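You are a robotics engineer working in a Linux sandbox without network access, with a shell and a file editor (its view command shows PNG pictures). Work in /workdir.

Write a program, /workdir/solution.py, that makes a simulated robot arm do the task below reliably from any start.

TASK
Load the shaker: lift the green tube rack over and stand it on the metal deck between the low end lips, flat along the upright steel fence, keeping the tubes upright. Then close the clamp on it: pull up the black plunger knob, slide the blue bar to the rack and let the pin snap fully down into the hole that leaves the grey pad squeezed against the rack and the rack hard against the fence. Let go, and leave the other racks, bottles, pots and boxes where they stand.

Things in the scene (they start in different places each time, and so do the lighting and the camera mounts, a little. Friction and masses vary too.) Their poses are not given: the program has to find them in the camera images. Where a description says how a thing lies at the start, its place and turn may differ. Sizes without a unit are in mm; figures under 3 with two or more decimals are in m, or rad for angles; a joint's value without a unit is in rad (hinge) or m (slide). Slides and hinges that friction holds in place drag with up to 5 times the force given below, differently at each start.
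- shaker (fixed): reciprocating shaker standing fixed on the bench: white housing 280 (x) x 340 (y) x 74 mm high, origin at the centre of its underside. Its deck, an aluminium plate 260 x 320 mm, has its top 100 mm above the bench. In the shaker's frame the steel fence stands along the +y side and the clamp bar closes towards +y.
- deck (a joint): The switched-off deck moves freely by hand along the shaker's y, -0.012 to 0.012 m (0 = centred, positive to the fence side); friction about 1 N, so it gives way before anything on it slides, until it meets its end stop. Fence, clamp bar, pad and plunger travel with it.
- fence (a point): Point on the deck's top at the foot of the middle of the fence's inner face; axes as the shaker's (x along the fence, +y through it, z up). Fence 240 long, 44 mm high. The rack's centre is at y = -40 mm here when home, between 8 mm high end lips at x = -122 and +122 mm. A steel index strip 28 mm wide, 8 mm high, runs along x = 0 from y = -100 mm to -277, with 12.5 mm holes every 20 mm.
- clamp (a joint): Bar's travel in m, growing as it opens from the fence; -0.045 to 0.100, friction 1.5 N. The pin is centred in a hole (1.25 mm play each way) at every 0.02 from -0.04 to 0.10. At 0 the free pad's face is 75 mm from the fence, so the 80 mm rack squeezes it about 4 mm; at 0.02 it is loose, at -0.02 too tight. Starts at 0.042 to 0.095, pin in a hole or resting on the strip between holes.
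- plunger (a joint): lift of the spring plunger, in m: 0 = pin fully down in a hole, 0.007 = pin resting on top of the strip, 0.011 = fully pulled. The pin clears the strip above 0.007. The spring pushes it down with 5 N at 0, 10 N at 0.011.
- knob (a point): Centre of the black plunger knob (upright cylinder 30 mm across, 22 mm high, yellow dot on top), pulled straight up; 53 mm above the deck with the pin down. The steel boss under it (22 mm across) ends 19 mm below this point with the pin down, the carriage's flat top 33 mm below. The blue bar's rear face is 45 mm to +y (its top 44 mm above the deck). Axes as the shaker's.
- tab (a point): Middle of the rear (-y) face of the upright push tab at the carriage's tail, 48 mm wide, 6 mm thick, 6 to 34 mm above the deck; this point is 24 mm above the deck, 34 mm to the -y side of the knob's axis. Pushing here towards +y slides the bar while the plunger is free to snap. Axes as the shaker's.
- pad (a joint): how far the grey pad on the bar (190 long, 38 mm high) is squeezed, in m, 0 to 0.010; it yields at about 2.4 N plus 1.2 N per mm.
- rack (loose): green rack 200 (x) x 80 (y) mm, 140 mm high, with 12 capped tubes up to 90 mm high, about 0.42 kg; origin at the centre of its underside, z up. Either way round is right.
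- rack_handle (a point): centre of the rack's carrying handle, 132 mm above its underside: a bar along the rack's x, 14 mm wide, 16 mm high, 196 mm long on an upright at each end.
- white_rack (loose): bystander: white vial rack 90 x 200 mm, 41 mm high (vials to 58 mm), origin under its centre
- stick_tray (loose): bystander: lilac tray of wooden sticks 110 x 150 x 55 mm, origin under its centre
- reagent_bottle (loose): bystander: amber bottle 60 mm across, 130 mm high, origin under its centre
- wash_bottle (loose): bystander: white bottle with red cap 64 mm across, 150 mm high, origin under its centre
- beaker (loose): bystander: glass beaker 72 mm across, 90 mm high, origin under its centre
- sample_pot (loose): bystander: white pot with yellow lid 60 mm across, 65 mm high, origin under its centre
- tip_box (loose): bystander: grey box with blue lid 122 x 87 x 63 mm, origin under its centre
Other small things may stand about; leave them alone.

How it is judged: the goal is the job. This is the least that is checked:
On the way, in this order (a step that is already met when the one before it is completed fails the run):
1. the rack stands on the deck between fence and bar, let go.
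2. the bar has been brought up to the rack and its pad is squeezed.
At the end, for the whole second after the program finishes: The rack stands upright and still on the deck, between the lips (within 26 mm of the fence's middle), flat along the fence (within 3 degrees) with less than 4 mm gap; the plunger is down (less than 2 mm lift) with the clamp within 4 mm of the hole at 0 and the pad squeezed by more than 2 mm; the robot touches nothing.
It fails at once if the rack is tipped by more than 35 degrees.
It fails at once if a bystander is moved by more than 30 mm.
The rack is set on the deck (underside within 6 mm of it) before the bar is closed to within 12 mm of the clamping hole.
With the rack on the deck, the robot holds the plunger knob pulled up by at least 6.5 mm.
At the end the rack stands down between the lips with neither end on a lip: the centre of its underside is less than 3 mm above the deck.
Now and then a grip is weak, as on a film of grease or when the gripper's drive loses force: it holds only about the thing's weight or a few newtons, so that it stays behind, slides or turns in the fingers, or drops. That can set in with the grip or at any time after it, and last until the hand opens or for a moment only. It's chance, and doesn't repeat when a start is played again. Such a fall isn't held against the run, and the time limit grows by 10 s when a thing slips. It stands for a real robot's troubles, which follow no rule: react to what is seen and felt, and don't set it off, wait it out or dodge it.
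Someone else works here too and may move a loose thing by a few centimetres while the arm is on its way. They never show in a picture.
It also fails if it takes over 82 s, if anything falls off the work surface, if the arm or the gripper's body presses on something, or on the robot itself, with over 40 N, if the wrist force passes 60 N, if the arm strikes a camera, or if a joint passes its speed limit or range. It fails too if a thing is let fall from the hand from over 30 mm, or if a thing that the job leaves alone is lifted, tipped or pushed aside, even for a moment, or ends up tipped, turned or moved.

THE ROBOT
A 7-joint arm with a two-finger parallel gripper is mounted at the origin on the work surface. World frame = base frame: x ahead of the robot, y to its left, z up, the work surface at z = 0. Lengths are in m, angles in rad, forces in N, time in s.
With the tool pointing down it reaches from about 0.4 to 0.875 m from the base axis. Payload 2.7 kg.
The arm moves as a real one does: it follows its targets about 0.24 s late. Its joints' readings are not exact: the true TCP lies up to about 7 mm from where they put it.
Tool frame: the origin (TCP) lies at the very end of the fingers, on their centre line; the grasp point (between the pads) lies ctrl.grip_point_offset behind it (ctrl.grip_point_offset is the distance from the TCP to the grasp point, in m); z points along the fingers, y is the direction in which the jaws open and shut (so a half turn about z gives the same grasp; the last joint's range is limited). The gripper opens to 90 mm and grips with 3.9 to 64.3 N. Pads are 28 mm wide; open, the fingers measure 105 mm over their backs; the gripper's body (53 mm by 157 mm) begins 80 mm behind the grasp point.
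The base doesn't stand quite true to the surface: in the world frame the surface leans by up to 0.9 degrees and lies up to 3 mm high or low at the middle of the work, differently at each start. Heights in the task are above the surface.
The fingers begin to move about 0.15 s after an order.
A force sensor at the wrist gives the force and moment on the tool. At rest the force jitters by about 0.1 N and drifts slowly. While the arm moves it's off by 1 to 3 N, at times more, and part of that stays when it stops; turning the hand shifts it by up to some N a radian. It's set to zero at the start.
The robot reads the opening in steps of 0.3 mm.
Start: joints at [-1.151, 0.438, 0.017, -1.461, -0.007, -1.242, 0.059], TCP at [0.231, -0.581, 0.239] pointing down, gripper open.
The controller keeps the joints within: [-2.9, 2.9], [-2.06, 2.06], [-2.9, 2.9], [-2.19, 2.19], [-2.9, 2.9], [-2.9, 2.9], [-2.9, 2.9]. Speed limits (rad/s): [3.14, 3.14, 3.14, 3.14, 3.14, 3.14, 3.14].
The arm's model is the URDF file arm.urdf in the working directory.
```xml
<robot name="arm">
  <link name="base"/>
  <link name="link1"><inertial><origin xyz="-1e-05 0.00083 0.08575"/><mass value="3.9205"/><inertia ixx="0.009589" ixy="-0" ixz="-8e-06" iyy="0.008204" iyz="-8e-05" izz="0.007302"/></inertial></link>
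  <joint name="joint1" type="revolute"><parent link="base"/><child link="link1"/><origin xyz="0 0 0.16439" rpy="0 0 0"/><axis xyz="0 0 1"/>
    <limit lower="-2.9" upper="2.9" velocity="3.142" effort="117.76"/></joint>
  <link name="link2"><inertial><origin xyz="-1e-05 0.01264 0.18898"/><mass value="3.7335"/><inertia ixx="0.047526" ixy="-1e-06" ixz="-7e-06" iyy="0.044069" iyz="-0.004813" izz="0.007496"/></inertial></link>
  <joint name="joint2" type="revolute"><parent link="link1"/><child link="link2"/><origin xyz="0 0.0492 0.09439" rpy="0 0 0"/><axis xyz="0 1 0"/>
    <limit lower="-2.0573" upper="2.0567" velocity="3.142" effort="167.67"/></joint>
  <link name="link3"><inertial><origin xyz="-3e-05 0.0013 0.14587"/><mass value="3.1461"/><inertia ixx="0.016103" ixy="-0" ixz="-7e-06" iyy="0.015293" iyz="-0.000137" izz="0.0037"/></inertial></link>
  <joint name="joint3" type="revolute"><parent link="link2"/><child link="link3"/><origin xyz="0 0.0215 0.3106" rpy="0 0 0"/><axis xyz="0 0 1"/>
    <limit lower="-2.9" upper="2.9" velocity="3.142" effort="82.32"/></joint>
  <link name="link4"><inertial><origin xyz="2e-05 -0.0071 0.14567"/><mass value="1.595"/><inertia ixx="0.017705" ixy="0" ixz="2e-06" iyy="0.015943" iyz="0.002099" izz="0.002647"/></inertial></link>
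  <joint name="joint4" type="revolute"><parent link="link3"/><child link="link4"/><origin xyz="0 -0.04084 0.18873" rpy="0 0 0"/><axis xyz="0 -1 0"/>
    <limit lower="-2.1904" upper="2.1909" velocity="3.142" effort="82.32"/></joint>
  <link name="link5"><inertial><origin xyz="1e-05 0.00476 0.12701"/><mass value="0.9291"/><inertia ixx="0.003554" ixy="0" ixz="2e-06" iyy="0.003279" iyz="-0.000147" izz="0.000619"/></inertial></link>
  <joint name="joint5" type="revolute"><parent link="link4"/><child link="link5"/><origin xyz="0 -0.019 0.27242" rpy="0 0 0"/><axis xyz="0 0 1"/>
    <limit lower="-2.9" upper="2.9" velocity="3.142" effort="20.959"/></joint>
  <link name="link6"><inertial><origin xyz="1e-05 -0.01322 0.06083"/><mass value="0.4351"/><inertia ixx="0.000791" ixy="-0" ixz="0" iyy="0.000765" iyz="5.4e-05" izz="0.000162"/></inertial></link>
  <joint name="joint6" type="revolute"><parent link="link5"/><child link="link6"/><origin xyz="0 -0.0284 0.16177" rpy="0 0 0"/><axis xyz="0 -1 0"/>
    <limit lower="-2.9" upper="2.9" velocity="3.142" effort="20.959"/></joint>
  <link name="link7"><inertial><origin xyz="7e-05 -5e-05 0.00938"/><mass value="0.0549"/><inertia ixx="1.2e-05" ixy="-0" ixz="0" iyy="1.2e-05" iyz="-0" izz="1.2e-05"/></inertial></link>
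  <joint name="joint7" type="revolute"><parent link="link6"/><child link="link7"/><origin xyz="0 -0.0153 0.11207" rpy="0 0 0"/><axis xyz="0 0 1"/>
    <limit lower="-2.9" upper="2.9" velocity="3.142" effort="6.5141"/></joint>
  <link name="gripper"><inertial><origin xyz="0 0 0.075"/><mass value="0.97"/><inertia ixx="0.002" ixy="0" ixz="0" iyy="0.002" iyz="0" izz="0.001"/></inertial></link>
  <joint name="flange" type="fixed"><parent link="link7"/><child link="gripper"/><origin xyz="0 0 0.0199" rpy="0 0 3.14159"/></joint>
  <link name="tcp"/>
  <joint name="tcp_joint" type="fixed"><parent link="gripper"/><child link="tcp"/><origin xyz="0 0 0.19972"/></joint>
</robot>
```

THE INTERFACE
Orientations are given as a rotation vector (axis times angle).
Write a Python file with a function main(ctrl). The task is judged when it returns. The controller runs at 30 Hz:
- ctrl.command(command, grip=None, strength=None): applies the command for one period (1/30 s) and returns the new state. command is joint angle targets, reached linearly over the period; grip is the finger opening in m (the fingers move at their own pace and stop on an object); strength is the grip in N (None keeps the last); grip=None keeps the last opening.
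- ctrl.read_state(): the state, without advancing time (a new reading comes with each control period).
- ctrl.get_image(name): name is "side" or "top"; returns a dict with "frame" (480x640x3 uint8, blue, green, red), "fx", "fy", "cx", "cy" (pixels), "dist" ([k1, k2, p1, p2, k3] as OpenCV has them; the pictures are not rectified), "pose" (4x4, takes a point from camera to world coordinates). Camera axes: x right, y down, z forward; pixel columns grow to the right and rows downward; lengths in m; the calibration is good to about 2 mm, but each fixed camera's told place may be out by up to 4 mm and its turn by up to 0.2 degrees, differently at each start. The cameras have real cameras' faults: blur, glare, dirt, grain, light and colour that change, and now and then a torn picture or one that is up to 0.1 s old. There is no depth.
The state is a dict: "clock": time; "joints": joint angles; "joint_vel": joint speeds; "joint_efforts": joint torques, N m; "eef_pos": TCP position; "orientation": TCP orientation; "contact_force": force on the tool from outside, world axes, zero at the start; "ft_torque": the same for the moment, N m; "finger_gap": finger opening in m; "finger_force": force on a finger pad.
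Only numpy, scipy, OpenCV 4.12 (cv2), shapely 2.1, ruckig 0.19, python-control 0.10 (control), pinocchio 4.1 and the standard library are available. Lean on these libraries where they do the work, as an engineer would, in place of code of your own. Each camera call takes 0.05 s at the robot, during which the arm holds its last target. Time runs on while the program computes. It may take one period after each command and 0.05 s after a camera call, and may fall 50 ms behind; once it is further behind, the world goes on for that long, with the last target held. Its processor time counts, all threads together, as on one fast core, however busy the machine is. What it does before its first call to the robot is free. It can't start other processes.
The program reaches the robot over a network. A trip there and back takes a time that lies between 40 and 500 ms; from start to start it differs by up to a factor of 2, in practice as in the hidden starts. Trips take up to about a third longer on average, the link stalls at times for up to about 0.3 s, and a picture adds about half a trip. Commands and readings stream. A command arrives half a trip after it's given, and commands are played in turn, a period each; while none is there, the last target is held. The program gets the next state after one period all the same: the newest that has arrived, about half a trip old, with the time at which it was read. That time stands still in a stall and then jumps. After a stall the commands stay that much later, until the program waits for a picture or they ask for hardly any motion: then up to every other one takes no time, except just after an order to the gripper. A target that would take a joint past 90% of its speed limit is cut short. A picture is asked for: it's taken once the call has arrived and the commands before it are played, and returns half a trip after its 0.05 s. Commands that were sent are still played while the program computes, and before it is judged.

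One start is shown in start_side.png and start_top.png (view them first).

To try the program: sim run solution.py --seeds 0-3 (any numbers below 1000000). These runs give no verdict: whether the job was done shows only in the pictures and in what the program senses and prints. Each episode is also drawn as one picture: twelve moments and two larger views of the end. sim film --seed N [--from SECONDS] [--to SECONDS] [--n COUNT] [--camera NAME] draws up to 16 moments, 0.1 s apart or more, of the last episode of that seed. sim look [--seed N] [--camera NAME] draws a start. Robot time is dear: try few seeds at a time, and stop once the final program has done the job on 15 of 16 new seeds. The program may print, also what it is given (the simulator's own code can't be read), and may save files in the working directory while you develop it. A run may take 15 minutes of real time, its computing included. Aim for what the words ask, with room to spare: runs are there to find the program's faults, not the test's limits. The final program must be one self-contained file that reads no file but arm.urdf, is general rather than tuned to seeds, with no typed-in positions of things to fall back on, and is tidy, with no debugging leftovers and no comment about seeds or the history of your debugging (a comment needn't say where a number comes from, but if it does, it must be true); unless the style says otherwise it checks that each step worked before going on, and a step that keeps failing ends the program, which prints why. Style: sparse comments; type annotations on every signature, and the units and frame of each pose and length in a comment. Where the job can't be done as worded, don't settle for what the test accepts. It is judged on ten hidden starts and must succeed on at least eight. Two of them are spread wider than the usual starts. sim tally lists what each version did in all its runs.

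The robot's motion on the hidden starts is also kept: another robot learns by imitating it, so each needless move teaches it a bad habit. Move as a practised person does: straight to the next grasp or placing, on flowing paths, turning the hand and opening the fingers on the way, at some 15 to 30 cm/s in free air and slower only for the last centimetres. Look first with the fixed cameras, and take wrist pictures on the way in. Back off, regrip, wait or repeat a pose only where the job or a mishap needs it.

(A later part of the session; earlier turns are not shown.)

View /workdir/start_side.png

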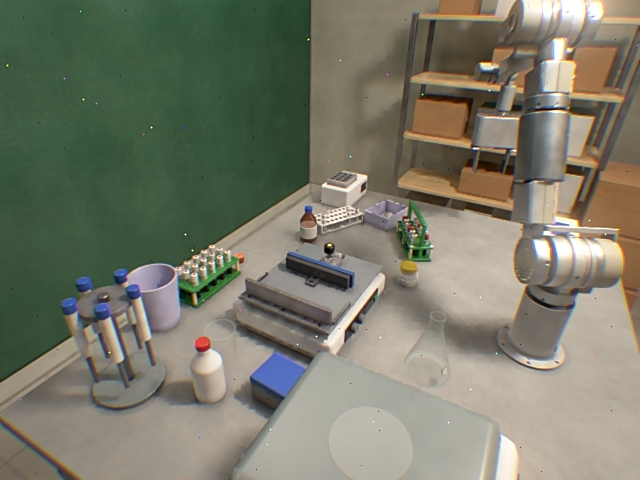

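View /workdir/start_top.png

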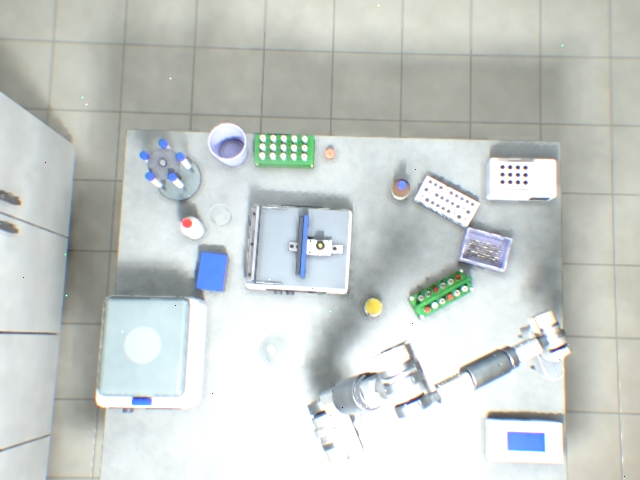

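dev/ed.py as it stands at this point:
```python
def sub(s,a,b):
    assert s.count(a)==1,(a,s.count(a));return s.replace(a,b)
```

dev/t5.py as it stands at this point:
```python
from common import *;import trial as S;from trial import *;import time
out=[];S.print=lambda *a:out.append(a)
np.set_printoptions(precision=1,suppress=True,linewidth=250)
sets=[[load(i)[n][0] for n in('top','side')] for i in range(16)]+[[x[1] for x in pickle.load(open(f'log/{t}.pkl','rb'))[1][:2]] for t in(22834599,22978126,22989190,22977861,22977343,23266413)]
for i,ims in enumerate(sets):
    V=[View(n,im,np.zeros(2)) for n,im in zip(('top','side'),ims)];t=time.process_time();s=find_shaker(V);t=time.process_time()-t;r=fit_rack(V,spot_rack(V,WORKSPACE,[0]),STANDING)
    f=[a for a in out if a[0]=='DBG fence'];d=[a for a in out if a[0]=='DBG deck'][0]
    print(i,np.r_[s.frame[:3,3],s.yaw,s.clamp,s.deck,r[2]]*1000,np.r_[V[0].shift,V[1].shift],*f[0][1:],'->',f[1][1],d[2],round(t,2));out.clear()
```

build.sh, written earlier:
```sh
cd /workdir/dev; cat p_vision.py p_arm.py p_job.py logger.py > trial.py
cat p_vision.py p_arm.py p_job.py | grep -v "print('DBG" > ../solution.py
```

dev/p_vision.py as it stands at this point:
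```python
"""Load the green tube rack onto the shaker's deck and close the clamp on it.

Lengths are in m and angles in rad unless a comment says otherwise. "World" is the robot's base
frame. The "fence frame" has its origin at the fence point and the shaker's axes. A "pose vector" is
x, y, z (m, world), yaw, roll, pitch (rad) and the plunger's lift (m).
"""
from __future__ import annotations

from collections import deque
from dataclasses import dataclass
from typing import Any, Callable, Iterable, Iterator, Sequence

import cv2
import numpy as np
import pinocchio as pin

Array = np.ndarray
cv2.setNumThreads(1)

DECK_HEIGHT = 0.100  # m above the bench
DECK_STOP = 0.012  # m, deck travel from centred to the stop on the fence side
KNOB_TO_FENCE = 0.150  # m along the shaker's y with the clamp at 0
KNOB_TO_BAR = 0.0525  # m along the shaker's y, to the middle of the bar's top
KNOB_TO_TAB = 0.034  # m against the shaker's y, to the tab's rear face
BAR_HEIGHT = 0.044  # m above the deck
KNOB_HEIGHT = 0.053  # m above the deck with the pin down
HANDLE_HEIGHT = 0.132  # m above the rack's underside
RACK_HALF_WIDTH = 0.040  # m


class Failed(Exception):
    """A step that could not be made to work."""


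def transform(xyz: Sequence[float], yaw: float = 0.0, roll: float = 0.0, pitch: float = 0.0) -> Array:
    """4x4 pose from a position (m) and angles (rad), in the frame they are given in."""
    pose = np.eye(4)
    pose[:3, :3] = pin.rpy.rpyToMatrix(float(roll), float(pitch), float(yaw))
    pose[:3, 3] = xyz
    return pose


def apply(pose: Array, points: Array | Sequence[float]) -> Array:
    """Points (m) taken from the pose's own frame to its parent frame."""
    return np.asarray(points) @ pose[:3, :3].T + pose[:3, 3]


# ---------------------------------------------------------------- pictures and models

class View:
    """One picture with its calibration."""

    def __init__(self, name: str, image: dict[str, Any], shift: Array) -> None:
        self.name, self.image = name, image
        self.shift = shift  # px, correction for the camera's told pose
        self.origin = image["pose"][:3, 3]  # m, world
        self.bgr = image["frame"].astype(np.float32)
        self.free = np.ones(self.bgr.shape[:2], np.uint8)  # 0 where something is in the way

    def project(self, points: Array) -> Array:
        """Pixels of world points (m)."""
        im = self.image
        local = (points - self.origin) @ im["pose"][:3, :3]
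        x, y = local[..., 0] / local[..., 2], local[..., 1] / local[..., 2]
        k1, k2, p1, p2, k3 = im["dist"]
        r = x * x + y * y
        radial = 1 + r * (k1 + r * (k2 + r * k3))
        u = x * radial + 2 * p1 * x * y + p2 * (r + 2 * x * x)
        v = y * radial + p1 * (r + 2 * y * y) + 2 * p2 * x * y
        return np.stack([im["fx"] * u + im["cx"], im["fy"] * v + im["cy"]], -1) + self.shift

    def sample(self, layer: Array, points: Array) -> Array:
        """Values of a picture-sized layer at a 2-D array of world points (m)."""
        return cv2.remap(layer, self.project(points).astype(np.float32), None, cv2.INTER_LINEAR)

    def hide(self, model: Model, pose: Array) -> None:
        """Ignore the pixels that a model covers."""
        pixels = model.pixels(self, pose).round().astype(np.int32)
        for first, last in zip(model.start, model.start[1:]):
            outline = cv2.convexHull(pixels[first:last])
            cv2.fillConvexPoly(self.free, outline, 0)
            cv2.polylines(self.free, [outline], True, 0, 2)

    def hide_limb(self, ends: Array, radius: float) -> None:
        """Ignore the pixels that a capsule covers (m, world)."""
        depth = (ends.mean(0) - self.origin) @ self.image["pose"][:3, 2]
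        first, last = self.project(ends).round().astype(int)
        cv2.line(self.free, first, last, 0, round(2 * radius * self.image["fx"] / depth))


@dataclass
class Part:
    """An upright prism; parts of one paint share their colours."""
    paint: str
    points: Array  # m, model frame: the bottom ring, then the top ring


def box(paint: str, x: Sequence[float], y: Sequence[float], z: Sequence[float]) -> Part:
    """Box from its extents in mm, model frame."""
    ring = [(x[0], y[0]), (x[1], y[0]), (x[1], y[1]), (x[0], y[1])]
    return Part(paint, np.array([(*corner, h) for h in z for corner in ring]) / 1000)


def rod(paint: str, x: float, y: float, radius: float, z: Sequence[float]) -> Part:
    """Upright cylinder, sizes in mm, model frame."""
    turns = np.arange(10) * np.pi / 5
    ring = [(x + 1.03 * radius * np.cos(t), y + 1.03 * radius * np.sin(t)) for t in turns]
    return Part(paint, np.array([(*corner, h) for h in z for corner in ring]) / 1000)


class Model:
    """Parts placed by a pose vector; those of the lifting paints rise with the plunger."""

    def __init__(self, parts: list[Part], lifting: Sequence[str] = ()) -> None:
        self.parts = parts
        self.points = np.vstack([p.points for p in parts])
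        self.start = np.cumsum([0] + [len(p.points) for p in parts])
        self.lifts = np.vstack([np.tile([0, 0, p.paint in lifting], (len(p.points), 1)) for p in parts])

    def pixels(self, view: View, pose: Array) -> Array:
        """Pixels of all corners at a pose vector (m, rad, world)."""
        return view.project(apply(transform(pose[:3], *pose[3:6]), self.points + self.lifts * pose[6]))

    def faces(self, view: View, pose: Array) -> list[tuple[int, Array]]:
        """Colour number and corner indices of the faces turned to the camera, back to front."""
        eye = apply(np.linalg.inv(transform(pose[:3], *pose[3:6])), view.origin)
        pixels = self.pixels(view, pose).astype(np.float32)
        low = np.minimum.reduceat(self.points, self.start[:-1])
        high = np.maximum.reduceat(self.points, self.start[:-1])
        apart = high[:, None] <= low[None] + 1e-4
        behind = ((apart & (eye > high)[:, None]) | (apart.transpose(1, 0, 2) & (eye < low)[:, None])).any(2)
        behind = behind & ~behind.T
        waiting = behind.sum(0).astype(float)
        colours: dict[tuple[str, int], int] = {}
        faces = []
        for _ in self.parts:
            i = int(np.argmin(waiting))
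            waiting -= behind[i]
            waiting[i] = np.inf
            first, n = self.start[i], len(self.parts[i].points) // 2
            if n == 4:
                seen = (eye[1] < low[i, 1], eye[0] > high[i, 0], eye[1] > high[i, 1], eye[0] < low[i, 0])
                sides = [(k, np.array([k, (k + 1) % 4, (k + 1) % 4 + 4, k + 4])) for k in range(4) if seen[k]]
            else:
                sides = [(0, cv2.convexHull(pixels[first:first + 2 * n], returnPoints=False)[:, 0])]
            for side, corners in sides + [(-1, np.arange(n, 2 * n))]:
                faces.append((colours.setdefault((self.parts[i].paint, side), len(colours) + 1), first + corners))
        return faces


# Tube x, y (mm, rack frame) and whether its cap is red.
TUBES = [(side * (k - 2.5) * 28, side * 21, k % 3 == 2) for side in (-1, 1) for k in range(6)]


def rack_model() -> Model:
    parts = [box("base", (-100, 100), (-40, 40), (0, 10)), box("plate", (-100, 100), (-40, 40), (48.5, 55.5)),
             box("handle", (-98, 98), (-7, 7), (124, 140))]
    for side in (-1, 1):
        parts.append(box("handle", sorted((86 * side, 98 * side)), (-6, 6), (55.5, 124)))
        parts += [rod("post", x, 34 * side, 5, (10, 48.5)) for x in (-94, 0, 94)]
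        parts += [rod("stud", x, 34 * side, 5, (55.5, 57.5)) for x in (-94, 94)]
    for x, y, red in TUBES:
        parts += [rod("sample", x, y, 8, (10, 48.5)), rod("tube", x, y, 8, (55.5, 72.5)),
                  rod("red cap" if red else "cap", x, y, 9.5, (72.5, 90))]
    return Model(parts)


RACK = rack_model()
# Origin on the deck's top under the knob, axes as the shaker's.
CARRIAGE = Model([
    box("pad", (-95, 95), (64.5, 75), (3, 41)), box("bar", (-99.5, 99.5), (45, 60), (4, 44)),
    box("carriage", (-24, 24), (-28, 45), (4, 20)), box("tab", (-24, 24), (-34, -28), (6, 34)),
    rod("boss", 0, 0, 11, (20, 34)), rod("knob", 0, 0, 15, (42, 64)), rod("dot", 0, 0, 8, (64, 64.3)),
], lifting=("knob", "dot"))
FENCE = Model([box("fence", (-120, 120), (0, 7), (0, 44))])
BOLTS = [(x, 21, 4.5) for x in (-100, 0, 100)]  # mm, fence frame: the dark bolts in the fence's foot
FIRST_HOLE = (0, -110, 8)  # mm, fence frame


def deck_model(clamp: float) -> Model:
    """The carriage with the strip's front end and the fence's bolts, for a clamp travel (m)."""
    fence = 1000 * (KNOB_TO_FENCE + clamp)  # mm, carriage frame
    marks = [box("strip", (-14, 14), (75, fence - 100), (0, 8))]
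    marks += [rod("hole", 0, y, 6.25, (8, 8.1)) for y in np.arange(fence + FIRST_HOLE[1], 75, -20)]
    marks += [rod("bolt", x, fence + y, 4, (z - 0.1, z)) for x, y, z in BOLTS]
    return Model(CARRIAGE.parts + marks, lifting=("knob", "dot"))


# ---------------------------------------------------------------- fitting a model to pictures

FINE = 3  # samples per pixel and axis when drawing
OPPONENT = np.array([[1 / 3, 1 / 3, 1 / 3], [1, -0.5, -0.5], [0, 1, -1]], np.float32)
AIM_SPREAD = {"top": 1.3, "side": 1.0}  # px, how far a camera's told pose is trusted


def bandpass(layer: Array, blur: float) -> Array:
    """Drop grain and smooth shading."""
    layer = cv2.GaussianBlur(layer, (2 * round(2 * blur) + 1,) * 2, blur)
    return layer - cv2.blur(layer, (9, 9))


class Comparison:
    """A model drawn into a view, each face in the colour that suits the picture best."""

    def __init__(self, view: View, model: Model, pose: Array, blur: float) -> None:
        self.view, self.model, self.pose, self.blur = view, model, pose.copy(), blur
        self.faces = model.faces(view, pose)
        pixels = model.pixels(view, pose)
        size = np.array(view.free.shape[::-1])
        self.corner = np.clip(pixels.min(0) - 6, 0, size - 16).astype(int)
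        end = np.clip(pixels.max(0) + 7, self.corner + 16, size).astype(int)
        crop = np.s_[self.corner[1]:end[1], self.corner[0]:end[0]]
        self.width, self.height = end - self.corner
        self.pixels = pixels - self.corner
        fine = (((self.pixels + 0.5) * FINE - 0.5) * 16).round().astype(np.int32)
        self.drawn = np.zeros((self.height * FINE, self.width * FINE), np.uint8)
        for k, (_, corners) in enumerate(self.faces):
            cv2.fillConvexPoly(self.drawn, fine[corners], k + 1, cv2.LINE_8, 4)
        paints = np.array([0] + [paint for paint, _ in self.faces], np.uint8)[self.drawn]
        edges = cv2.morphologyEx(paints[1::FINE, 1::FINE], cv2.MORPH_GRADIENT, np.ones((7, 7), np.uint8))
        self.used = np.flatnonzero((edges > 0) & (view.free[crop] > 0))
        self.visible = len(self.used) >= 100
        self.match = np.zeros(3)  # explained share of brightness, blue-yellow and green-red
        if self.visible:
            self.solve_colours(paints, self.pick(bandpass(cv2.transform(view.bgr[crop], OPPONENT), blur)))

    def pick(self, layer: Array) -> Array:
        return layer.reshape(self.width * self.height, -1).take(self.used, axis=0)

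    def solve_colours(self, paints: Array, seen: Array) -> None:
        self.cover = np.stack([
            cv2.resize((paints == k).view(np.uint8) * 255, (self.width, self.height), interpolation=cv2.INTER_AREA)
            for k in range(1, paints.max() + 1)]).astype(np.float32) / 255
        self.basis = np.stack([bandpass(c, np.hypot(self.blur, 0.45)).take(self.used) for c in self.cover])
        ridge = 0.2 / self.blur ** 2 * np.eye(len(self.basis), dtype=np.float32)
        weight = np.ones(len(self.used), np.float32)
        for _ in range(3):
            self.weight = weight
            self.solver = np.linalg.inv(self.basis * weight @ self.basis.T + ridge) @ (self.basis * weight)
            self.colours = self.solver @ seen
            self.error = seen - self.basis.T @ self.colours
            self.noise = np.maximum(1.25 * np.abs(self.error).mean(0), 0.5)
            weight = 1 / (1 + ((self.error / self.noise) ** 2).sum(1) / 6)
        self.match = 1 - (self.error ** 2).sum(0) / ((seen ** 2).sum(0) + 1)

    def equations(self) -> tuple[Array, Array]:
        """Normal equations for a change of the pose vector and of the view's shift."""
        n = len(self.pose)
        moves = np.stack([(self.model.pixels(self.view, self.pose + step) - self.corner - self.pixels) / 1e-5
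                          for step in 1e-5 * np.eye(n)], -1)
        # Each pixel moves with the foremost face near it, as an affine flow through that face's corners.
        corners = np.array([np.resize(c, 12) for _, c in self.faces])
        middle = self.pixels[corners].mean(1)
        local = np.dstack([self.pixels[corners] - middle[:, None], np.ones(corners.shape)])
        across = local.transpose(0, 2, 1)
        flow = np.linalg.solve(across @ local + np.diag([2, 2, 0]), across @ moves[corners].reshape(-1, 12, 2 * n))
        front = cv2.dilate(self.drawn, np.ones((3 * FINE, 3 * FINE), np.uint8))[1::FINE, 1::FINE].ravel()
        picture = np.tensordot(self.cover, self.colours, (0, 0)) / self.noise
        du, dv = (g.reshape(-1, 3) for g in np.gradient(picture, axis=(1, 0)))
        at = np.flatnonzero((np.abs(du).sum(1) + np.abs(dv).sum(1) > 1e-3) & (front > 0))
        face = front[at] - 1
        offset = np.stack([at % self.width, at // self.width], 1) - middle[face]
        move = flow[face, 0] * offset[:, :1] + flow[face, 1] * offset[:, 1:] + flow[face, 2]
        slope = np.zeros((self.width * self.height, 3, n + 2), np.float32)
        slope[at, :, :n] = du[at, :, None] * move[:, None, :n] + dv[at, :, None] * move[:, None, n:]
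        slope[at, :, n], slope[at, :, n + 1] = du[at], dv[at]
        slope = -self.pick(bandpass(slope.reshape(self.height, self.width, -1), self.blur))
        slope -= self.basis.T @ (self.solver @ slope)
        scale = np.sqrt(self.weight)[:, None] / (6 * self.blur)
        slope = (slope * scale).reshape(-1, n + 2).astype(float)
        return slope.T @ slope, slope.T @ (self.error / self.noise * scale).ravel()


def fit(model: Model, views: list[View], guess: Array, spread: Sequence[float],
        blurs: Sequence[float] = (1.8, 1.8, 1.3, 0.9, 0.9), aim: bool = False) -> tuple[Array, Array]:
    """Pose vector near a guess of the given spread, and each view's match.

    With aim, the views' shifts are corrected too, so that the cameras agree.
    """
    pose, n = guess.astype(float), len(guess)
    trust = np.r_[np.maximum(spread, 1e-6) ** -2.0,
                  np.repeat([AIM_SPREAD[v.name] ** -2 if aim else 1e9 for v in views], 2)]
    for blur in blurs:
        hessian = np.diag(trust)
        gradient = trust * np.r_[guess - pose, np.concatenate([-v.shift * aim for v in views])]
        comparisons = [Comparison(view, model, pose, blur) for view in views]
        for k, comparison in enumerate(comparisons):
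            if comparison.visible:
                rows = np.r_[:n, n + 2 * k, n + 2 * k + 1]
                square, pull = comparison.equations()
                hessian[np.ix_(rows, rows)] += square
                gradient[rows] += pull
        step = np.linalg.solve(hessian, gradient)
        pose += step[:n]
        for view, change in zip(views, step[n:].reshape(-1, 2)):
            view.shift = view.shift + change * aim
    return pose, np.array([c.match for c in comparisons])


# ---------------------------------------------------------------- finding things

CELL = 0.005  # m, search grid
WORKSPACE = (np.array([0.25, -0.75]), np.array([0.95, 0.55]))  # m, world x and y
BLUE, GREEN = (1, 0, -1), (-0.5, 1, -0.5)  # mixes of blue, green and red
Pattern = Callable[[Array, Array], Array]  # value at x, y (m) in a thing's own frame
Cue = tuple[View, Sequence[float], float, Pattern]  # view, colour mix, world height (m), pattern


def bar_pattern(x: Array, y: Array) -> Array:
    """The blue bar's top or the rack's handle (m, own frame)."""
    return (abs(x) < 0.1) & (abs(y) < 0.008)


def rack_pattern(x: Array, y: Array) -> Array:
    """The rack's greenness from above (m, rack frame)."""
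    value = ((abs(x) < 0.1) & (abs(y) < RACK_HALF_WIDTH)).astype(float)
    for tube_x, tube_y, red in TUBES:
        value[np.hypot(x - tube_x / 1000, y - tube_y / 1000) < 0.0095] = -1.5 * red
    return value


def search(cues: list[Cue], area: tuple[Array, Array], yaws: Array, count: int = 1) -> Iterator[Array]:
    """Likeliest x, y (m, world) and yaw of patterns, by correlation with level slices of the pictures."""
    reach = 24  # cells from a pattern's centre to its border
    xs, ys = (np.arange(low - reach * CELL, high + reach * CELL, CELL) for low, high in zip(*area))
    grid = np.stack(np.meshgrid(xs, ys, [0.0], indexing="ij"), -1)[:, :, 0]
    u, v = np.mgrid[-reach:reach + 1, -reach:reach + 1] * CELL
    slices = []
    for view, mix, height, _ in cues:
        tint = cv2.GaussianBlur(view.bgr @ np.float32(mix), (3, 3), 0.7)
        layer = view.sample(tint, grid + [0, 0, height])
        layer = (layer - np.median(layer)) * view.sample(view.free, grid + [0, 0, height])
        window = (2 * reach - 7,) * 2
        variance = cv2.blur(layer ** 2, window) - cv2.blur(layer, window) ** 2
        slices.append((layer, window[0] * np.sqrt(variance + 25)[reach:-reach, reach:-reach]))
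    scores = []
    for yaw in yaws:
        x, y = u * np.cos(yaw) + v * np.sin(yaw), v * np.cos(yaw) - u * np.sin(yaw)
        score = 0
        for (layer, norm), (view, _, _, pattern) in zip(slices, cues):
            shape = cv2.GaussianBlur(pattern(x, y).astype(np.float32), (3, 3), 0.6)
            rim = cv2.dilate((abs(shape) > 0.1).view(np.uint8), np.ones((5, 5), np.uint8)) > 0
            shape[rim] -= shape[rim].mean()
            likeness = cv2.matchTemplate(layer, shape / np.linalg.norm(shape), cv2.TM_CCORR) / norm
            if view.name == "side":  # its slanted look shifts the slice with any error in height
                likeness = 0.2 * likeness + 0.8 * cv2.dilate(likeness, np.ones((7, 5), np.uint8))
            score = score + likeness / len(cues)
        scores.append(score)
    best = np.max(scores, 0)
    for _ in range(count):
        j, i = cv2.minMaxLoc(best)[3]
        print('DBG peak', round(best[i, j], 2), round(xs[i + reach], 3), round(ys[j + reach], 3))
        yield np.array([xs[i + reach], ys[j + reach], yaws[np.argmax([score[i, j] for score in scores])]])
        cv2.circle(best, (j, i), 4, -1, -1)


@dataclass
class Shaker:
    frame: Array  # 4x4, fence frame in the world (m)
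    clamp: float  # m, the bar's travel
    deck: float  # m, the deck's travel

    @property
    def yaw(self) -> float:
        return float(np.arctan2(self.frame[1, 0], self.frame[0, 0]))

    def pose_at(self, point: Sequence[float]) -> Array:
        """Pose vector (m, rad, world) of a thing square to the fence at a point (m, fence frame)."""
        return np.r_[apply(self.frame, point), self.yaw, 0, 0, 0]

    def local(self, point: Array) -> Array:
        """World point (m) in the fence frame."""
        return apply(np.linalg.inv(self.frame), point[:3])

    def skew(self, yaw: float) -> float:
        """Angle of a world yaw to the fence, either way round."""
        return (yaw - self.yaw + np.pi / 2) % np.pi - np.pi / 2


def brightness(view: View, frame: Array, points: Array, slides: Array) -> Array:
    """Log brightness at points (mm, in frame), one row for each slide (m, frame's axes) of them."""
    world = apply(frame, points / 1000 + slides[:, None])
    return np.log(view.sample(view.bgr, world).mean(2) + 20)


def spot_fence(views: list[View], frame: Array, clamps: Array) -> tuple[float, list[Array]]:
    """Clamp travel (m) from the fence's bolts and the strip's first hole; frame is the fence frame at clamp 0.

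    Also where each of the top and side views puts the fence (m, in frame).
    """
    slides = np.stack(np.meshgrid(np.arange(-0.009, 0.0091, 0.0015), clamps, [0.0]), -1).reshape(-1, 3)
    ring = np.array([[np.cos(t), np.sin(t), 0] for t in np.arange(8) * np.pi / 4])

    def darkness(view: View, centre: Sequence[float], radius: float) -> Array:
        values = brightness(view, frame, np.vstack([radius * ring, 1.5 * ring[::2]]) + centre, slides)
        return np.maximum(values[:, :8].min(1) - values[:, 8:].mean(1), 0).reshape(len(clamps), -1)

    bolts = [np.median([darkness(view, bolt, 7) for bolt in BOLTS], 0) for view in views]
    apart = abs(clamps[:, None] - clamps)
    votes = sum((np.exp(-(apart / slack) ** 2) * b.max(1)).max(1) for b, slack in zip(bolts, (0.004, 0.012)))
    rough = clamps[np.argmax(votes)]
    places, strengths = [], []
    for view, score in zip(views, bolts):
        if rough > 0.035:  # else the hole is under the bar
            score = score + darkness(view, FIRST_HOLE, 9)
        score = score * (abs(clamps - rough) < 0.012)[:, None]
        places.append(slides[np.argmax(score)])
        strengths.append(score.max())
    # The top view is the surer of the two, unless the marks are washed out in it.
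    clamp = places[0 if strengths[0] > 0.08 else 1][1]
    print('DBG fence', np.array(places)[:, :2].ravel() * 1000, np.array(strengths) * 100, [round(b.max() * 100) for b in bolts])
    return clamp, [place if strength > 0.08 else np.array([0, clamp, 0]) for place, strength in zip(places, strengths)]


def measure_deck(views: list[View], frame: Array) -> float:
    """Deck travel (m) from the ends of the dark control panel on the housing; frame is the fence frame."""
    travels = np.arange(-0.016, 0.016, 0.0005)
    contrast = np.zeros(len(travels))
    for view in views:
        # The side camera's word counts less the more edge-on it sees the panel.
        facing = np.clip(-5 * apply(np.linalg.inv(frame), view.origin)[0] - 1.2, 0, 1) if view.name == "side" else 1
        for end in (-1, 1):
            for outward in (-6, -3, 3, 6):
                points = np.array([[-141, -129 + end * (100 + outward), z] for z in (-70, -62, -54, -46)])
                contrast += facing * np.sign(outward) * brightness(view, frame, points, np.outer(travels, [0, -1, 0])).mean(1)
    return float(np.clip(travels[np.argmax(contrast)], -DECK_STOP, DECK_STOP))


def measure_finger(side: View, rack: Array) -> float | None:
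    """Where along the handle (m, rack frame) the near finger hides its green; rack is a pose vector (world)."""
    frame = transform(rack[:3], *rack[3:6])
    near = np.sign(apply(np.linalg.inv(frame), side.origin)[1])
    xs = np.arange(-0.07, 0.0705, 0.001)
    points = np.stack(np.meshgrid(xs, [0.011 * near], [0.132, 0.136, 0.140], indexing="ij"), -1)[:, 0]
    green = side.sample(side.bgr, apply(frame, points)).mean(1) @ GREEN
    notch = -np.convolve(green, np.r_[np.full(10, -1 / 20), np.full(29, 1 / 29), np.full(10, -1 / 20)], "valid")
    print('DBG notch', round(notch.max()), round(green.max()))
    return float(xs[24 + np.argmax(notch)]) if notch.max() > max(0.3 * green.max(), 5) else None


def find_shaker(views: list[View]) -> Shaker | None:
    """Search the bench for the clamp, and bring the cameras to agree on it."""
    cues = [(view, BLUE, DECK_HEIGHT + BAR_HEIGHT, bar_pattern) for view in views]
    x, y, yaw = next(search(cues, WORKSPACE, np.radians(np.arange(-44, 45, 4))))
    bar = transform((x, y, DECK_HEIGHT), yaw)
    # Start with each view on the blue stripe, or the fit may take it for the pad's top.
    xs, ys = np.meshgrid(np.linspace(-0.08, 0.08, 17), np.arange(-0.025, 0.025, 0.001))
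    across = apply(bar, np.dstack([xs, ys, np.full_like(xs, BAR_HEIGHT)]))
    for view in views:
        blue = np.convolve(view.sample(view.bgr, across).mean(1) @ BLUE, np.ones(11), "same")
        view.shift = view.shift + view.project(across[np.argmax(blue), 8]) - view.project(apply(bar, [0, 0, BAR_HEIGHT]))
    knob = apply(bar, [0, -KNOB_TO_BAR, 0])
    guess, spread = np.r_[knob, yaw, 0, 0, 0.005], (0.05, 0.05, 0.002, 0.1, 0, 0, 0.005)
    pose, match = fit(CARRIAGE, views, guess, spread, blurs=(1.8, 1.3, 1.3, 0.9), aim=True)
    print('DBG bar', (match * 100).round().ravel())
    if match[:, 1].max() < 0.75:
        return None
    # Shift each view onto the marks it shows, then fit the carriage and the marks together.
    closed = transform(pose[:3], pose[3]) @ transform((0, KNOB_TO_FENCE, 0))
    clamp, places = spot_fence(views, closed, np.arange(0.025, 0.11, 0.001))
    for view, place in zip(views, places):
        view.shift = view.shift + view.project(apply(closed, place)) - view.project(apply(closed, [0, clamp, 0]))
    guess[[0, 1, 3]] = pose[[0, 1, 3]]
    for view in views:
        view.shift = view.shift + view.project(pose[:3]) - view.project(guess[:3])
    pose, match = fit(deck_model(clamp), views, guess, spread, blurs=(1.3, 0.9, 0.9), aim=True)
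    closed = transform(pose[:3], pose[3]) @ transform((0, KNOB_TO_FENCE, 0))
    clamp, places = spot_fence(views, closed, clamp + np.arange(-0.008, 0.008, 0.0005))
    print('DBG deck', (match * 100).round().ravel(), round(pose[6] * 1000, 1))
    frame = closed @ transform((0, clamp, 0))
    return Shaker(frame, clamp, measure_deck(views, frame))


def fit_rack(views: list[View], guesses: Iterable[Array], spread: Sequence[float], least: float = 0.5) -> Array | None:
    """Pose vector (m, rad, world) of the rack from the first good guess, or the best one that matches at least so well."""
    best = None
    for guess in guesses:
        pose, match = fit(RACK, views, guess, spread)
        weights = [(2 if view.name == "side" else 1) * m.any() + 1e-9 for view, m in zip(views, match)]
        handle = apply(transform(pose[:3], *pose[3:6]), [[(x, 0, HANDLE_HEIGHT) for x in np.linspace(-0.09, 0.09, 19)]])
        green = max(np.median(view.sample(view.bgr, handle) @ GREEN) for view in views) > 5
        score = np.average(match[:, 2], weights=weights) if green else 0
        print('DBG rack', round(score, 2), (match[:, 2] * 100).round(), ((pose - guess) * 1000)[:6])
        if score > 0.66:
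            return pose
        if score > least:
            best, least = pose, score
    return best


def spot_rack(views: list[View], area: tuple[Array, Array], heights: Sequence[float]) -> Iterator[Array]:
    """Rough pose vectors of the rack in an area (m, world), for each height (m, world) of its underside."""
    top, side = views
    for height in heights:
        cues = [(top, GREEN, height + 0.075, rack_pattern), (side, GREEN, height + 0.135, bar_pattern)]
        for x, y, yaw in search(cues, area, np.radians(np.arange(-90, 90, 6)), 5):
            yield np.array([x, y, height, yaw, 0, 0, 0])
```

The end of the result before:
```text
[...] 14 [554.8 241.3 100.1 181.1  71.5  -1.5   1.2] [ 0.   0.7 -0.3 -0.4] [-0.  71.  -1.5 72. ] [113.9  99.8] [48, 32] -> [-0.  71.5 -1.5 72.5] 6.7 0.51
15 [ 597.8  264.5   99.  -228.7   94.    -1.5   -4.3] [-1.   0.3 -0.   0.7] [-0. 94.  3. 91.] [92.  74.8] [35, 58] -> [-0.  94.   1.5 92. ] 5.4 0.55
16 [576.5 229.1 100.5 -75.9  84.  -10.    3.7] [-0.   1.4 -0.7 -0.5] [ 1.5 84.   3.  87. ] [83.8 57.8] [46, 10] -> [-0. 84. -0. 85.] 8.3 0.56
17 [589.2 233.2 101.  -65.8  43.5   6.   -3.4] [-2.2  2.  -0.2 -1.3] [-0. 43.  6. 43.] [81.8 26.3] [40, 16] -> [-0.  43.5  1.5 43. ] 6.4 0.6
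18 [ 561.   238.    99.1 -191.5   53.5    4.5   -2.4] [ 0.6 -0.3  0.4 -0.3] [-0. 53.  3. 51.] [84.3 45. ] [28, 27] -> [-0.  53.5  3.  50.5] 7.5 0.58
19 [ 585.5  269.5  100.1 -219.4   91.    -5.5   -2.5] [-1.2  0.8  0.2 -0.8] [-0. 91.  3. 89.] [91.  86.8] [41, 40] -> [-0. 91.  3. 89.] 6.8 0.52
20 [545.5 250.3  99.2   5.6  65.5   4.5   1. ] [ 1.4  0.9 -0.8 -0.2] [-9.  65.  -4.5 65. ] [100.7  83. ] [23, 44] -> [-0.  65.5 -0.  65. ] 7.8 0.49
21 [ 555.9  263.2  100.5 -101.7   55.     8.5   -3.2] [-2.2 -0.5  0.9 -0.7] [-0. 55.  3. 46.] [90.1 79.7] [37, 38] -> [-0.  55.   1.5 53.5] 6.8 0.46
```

```bash
cd /workdir/dev; sed -i 's/np.arange(-0.009, 0.0091, 0.0015)/np.arange(-0.012, 0.0121, 0.0015)/' p_vision.py; sh build.sh; cd ..; (sim run dev/trial.py --seeds 102; sim run dev/trial.py --seeds 20) | grep -v -E "printed|peak |notch" | cut -c1-150
```

```text
seed 102: ran (28.23 s, 0.66 s of it while the program computed)
  peaks (forces smoothed over 0.04 s; joint_speed as a share of its limit): {'wrist_N': 33.18, 'joint_speed': 0.33}; upsets: ['rack was moved 26 mm at
    0.4 DBG bar [65. 96. 93. 40. 64. 67.]
    0.4 DBG fence [-0. 55.  3. 46.] [90.1 79.7] [37, 38]
    0.4 DBG fence [-0.  55.   1.5 53.5] [92.  71.3] [36, 35]
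    0.4 DBG deck [54. 94. 86. 60. 59. 40.] 6.8
    0.4 DBG rack 0.79 [90. 73.] [-1.5 -1.1 -3.2 19.7 -7.2 -5.4]
    0.4 DBG shaker [555.9 263.2 100.5] [-101.7   55.     8.5] [ 423.5 -421.1   -3.2  857.5   -7.2   -5.4    0. ]
    3.4 DBG rack 0.23 [23.] [-9.2 11.2 -0.  40.4 -0.  -0. ]
    3.7 DBG rack 0.78 [86. 73.] [ 0.1  2.9  0.4 19.5  2.6 -1.9]
    3.7 the rack has been moved
    10.7 DBG rack 0.71 [86. 63.] [-7.3  2.1 -1.5  3.  18.8  5.2]
    10.7 DBG offset [ 2.1 -1.4  0. ] 0.009000000000000064
    12.8 DBG down [-0.5 -1.4  3.7] [-0.  -0.8  1.3 -0. ]
    15.4 DBG rack 0.62 [62.] [-0.3 -0.2 -0.   1.7  0.   0. ]
    18.5 DBG pull [  9.7  -0.9 -15.6] [  -0.3 -206.    49.6]
    20.5 DBG slid False [  8.8  -7.6 -13.8] [  -0.  -155.9   50. ] 9.4
    23.8 DBG push [ -0.9 -22.2   4.1] [  -1.6 -148.1   29. ] 6.8
    26.7 DBG rack 0.66 [91. 54.] [ 0.3 -2.4 -2.3  0.6  5.7 -1.7]
    26.7 DBG fence [-0.   1.6 -0.   0.1] [36.9 28.5] [37, 29]
    26.7 DBG final [[65. 90. 45.]] -2.5 [  0.9 -39.8  -2.3]
    26.7 DBG deck 9.5
    26.7 done: clamp at 1.6 mm, rack at x 1, y -40 mm in the fence frame, turned 0.0 degrees
    LOG 23452143
seed 102 drawn, picture: /workdir/pics/film_52_102.png
1 run
seed 20: ran (27.16 s, 0.62 s of it while the program computed)
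  peaks (forces smoothed over 0.04 s; joint_speed as a share of its limit): {'wrist_N': 34.66, 'joint_speed': 0.2}; upsets: ['rack was moved 26 mm at 
    0.4 DBG bar [21. 74. 79. 33. 78. 72.]
    0.4 DBG fence [-10.5  65.   -4.5  65. ] [114.6  83. ] [41, 44]
    0.4 DBG fence [-1.5 65.5 -0.  65. ] [112.1  86.3] [43, 45]
    0.4 DBG deck [58. 92. 86. 54. 90. 79.] 7.8
    0.4 DBG rack 0.81 [88. 78.] [ 0.   0.9  1.1 -7.1 -5.7 -4.9]
    0.4 DBG shaker [545.5 250.3  99.2] [ 5.4 65.5  4.5] [ 415.  -274.1    1.1   -7.1   -5.7   -4.9    0. ]
    3.1 DBG rack 0.24 [24.] [-7.3  2.8  0.  -0.9 -0.   0. ]
    3.3 DBG rack 0.77 [89. 71.] [   3.8    0.7   -0.1 -114.     0.8   -3.4]
    3.3 the rack has been moved
    9.5 DBG rack 0.78 [89. 72.] [-1.1 -1.3  0.  -1.   0.8 -1.8]
    9.5 DBG offset [-0.3 -1.4  0. ] 0.0010000000000000564
    11.5 DBG down [-0.2 -1.4  3.7] [ 0.1 -1.1 -0.4 -0.4]
    13.8 DBG rack 0.77 [77.] [-1.8  3.  -0.  -5.  -0.  -0. ]
    16.9 DBG pull [  9.5   0.3 -15. ] [  -0.4 -215.7   49.6]
    19.2 DBG slid False [ 10.2  -6.7 -19.8] [  -0.4 -153.7   49. ] 11.2
    22.6 DBG push [  2.5 -24.2   6.3] [  -1.  -140.3   29.8] 11.9
    25.7 DBG rack 0.82 [89. 78.] [ 0.8  0.9 -2.7  4.6 -3.2 -8.2]
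    25.7 DBG fence [-1.5  0.1 -0.   0.1] [40.6 44.8] [41, 45]
    25.7 DBG final [[43. 89. 36.]] -2.8 [  1.6 -38.6  -2.7]
    25.7 DBG deck 11.5
    25.7 done: clamp at 0.1 mm, rack at x 2, y -39 mm in the fence frame, turned 0.3 degrees
    LOG 23526884
seed 20 drawn, picture: /workdir/pics/film_53_20.png
1 run
```

```bash
cd /workdir/dev; python - <<'E'
from ed import sub
s=open('p_vision.py').read()
a=s.index("    xs, ys = np.meshgrid(np.linspace(-0.08");b=s.index("    knob = apply(bar")
s=s[:a]+'''    xs, ys = np.meshgrid(np.arange(-0.125, 0.125, 0.001), np.arange(-0.03, 0.03, 0.001))
    level = apply(bar, np.dstack([xs, ys, np.full_like(xs, BAR_HEIGHT)]))
    for view in views:
        column, row = cv2.minMaxLoc(cv2.blur(view.sample(view.bgr, level) @ BLUE, (201, 11))[5:-5, 100:-100])[3]
        view.shift = view.shift + view.project(level[row + 5, column + 100]) - view.project(apply(bar, [0, 0, BAR_HEIGHT]))
'''+s[b:]
s=sub(s,'''    if match[:, 1].max() < 0.75:
        return None
''','')
s=sub(s,'''blurs=(1.3, 0.9, 0.9), aim=True)
''','''blurs=(1.3, 0.9, 0.9), aim=True)
    if match[:, 1].max() < 0.7:
        return None
''')
s=sub(s,"    print('DBG bar', (match * 100).round().ravel())\n","")
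s=sub(s,"pose, match = fit(CARRIAGE, views, guess","pose, _ = fit(CARRIAGE, views, guess")
s=sub(s,"clamp, places = spot_fence(views, closed, clamp +","clamp, _ = spot_fence(views, closed, clamp +")
open('p_vision.py','w').write(s)
E
sh build.sh; sed -i 's/d\[2\],round/d[1][[1,4]],d[2],round/' t5.py; OPENBLAS_NUM_THREADS=1 python t5.py
```

```text
0 [530.6 279.7 100.5 227.4  43.    0.    1. ] [-1.9  0.6  0.2 -0.4] [-0.  43.   1.5 44. ] [67.9 31.6] [38, 10] -> [-0.  43.   1.5 44. ] [95. 93.] 6.4 0.67
1 [581.2 279.9  99.5  34.2  54.5   9.   -1.3] [-2.  -0.6  0.6  0.7] [ 1.5 55.  -0.  51. ] [47.  58.4] [34, 27] -> [ 1.5 54.5 -0.  52. ] [83. 91.] 6.5 0.33
2 [528.3 237.3  98.4  38.4  47.5   3.   -2.4] [ 1.2 -0.1 -0.   0. ] [-0. 48. -0. 48.] [123.9  73.6] [43, 21] -> [-0.  47.5 -0.  48. ] [96. 87.] 6.8 0.44
3 [ 579.9  228.1   98.4 -205.3   77.    -5.5   -2.1] [-0.5  0.2  0.2  1.1] [-0.  77.   1.5 75. ] [123.1  69.2] [42, 30] -> [-0.  77.   1.5 74.5] [89. 92.] 7.6 0.43
4 [ 592.4  253.   100.1 -109.    95.5   -9.5   -3.8] [-1.2  0.5 -0.1  0.3] [ 1.5 95.   3.  91. ] [92.5 32.6] [33, 23] -> [ 1.5 95.5  3.  92.5] [93. 89.] 5.2 0.57
5 [ 615.9  255.    99.7 -209.4   71.    10.5    0.8] [ 0.2  1.1 -0.9  0.6] [-0. 71. -0. 71.] [87.3 72.7] [33, 16] -> [-0.  71.  -0.  70.5] [95. 88.] 7.1 0.58
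6 [572.2 238.7 100.3 -56.4  48.    3.5   0.6] [ 0.1  0.8 -0.4  0. ] [ 1.5 48.   3.  48. ] [113.2  73.3] [45, 46] -> [ 1.5 48.   3.  47.5] [94. 89.] 7.9 0.51
7 [ 588.7  275.6   99.3 -135.    67.5    5.5   -3.5] [-0.1  0.7 -0.1 -0.2] [-0.  68.   1.5 66. ] [87.8 93.9] [39, 35] -> [-0.  67.5  1.5 66. ] [96. 88.] 7.0 0.59
8 [530.7 267.1 100.3 146.1  67.5 -10.5   1.1] [-0.1 -0.7  0.4 -0.3] [ 1.5 68.   1.5 66. ] [169.6 100. ] [60, 47] -> [ 1.5 67.5  1.5 66. ] [92. 88.] 7.5 0.49
9 [569.4 227.1  97.8 149.4  64.  -12.    2.6] [ 0.5 -0.5  0.2  2.2] [ 3.  64.   1.5 64. ] [56.2 79.1] [16, 25] -> [ 1.5 64.   1.5 63.5] [80. 95.] 6.3 0.52
10 [ 611.1  227.1  100.2 -174.8   92.    -1.     1.5] [-0.6  0.2 -0.4  1. ] [ 1.5 92.   1.5 93. ] [83.4 30.4] [32, 7] -> [ 1.5 92.   1.5 93. ] [95. 93.] 7.5 0.53
11 [ 569.2  257.1   98.4 -233.9   74.5    9.    -0.4] [ 0.6  2.5 -0.9 -0. ] [ 1.5 75.   1.5 73. ] [53.  87.3] [16, 39] -> [-0.  74.5  1.5 73.5] [94. 90.] 7.6 0.56
12 [ 568.7  286.7   99.4 -162.7   87.     9.5    3.1] [-0.6  0.  -0.1 -0.1] [-0. 87. -0. 87.] [100.4 126.5] [40, 68] -> [-0.  87.  -1.5 88. ] [94. 75.] 8.1 0.52
13 [ 602.4  273.5   99.4 -113.3   94.    10.     1.8] [-1.9 -0.2  0.5  1.3] [ 1.5 94.   1.5 94. ] [117.9 117.1] [38, 47] -> [ 1.5 94.  -0.  93.5] [91. 91.] 7.5 0.54
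14 [554.8 241.3 100.1 181.1  71.5  -1.5   1.3] [ 0.   0.7 -0.3 -0.4] [-0.  71.  -1.5 72. ] [113.9  99.8] [48, 32] -> [-0.  71.5 -1.5 72.5] [94. 71.] 6.7 0.56
15 [ 597.8  264.5   99.  -228.6   94.    -1.5   -4.3] [-1.   0.3 -0.   0.7] [-0. 94.  3. 91.] [92.2 75.2] [36, 58] -> [-0.  94.   1.5 92. ] [94. 57.] 5.4 0.45
16 [576.4 229.1 100.5 -75.9  84.  -10.    3.6] [-0.1  1.4 -0.7 -0.5] [-0. 84. -0. 86.] [84.3 58.1] [46, 10] -> [-0.  84.  -0.  85.5] [93. 94.] 8.2 0.55
17 [589.3 232.6 101.  -66.1  43.    5.5  -3.3] [-2.3  2.  -0.2 -1.3] [-0.  43.   1.5 43. ] [83.1 27.6] [40, 13] -> [-0.  43.   1.5 43. ] [96. 90.] 6.3 0.48
18 [ 561.   237.7   99.  -191.2   53.5    4.5   -2.5] [ 0.5 -0.2  0.4 -0.3] [-0. 53.  3. 50.] [84.4 45.2] [28, 27] -> [-0.  53.5  3.  50.5] [91. 92.] 7.5 0.6
19 [ 585.2  268.8  100.2 -219.3   90.5   -6.    -2.6] [-1.2  0.7  0.2 -0.8] [-0. 91.  3. 88.] [91.1 81.4] [41, 39] -> [-0.  90.5  1.5 89.5] [93. 84.] 6.8 0.46
20 [545.3 250.3  99.1   7.4  65.    3.5   0.8] [ 1.5  0.9 -0.7 -0.3] [-1.5 65.  -0.  65. ] [110.8  86.3] [43, 44] -> [-0.  65.   1.5 65. ] [93. 91.] 7.9 0.54
21 [ 555.8  263.3  100.5 -101.6   55.     9.    -3.2] [-2.2 -0.5  0.9 -0.7] [-0. 55.  3. 46.] [90.1 82.9] [37, 41] -> [-0.  55.   1.5 53.5] [94. 58.] 6.8 0.52
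```

```bash
cd /workdir; grep -n -i -E "dbg|seed" solution.py; sim run solution.py --seeds 200-207 | grep -v -E "printed|drawn" | sed 's/(forces smoothed.*limit)//'
```

```text
seed 200: ran (27.57 s, 0.48 s of it while the program computed)
  peaks : {'wrist_N': 34.0, 'joint_speed': 0.2}
    done: clamp at 1.1 mm, rack at x 3, y -39 mm in the fence frame, turned 0.1 degrees
seed 201: ran (27.68 s, 0.44 s of it while the program computed)
  peaks : {'wrist_N': 34.84, 'joint_speed': 0.28}
    done: clamp at 0.8 mm, rack at x 2, y -39 mm in the fence frame, turned 0.1 degrees
seed 202: ran (27.85 s, 0.45 s of it while the program computed)
  peaks : {'wrist_N': 30.73, 'joint_speed': 0.34}
    done: clamp at 0.8 mm, rack at x 1, y -38 mm in the fence frame, turned 0.2 degrees
seed 203: ran (29.51 s, 0.7 s of it while the program computed)
  peaks : {'wrist_N': 33.88, 'joint_speed': 0.18}; upsets: ['rack was moved 23 mm at 3.4 s']
    the rack has been moved
    done: clamp at 1.1 mm, rack at x 1, y -40 mm in the fence frame, turned -0.0 degrees
seed 204: ran (27.87 s, 0.31 s of it while the program computed)
  peaks : {'wrist_N': 33.83, 'joint_speed': 0.36}
    done: clamp at 1.0 mm, rack at x 1, y -39 mm in the fence frame, turned -0.1 degrees
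seed 205: ran (28.22 s, 0.8 s of it while the program computed)
  peaks : {'wrist_N': 31.96, 'joint_speed': 0.18}; upsets: ['rack was moved 21 mm at 3.0 s']
    the rack has been moved
    done: clamp at 1.7 mm, rack at x 2, y -40 mm in the fence frame, turned 0.0 degrees
seed 206: ran (27.99 s, 0.74 s of it while the program computed)
  peaks : {'wrist_N': 30.04, 'joint_speed': 0.17}; upsets: ['rack was moved 22 mm at 2.8 s']
    the rack has been moved
    done: clamp at -0.2 mm, rack at x 3, y -38 mm in the fence frame, turned 0.1 degrees
seed 207: ran (30.72 s, 0.65 s of it while the program computed)
  peaks : {'wrist_N': 39.14, 'joint_speed': 0.17}; upsets: ['rack was moved 16 mm at 1.7 s']
    the rack has been moved
    the knob slipped or the bar stuck
    done: clamp at 1.0 mm, rack at x -0, y -39 mm in the fence frame, turned -0.2 degrees
8 run
```

```bash
cd /workdir; sim run solution.py --seeds 208-215 | grep -v -E "printed|drawn" | sed 's/(forces smoothed.*limit)//'; python - <<'E'
import cv2,glob,numpy as np
T=[]
for s in range(200,216):
    f=cv2.imread(sorted(glob.glob(f'pics/film_*_{s}.png'))[-1]);a=f[675+170:675+310,170:330];b=f[675+190:675+330,600+190:600+370]
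    t=cv2.resize(np.hstack([a,b]),None,fx=1.45,fy=1.45,interpolation=2);t=cv2.convertScaleAbs(t,alpha=1.3);cv2.putText(t,str(s),(3,14),0,.5,(0,255,255));T.append(t)
cv2.imwrite('dev/a.png',np.vstack([np.hstack(T[i:i+4]) for i in range(0,16,4)]))
E
```

View /workdir/dev/a.png

```text
seed 208: ran (27.64 s, 0.41 s of it while the program computed)
  peaks : {'wrist_N': 32.25, 'joint_speed': 0.18}
    done: clamp at 1.6 mm, rack at x 2, y -40 mm in the fence frame, turned -0.1 degrees
seed 209: ran (27.85 s, 0.48 s of it while the program computed)
  peaks : {'wrist_N': 33.48, 'joint_speed': 0.35}
    done: clamp at -0.1 mm, rack at x -1, y -37 mm in the fence frame, turned -0.2 degrees
seed 210: ran (28.17 s, 0.57 s of it while the program computed)
  peaks : {'wrist_N': 31.43, 'joint_speed': 0.27}; upsets: ['rack was moved 23 mm at 2.7 s']
    the rack has been moved
    done: clamp at -0.2 mm, rack at x 1, y -37 mm in the fence frame, turned 0.0 degrees
seed 211: ran (29.21 s, 0.64 s of it while the program computed)
  peaks : {'wrist_N': 33.18, 'joint_speed': 0.18}; upsets: ['rack was moved 22 mm at 2.9 s']
    the rack has been moved
    done: clamp at -3.1 mm, rack at x 1, y -38 mm in the fence frame, turned -0.1 degrees
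seed 212: ran (32.83 s, 0.38 s of it while the program computed)
  peaks : {'wrist_N': 41.28, 'joint_speed': 0.18}
    the knob slipped or the bar stuck
    done: clamp at -0.6 mm, rack at x 2, y -37 mm in the fence frame, turned 0.0 degrees
seed 213: ran (27.02 s, 0.42 s of it while the program computed)
  peaks : {'wrist_N': 33.02, 'joint_speed': 0.31}
    done: clamp at 0.6 mm, rack at x 1, y -38 mm in the fence frame, turned -0.0 degrees
seed 214: ran (28.41 s, 0.62 s of it while the program computed)
  peaks : {'wrist_N': 30.22, 'joint_speed': 0.18}; upsets: ['rack was moved 24 mm at 2.2 s']
    the rack has been moved
    done: clamp at 1.4 mm, rack at x 4, y -39 mm in the fence frame, turned 0.0 degrees
seed 215: ran (29.03 s, 0.6 s of it while the program computed)
  peaks : {'wrist_N': 34.88, 'joint_speed': 0.35}; upsets: ['rack was moved 25 mm at 2.4 s']
    the rack has been moved
    done: clamp at -0.9 mm, rack at x -0, y -38 mm in the fence frame, turned -0.1 degrees
8 run
```

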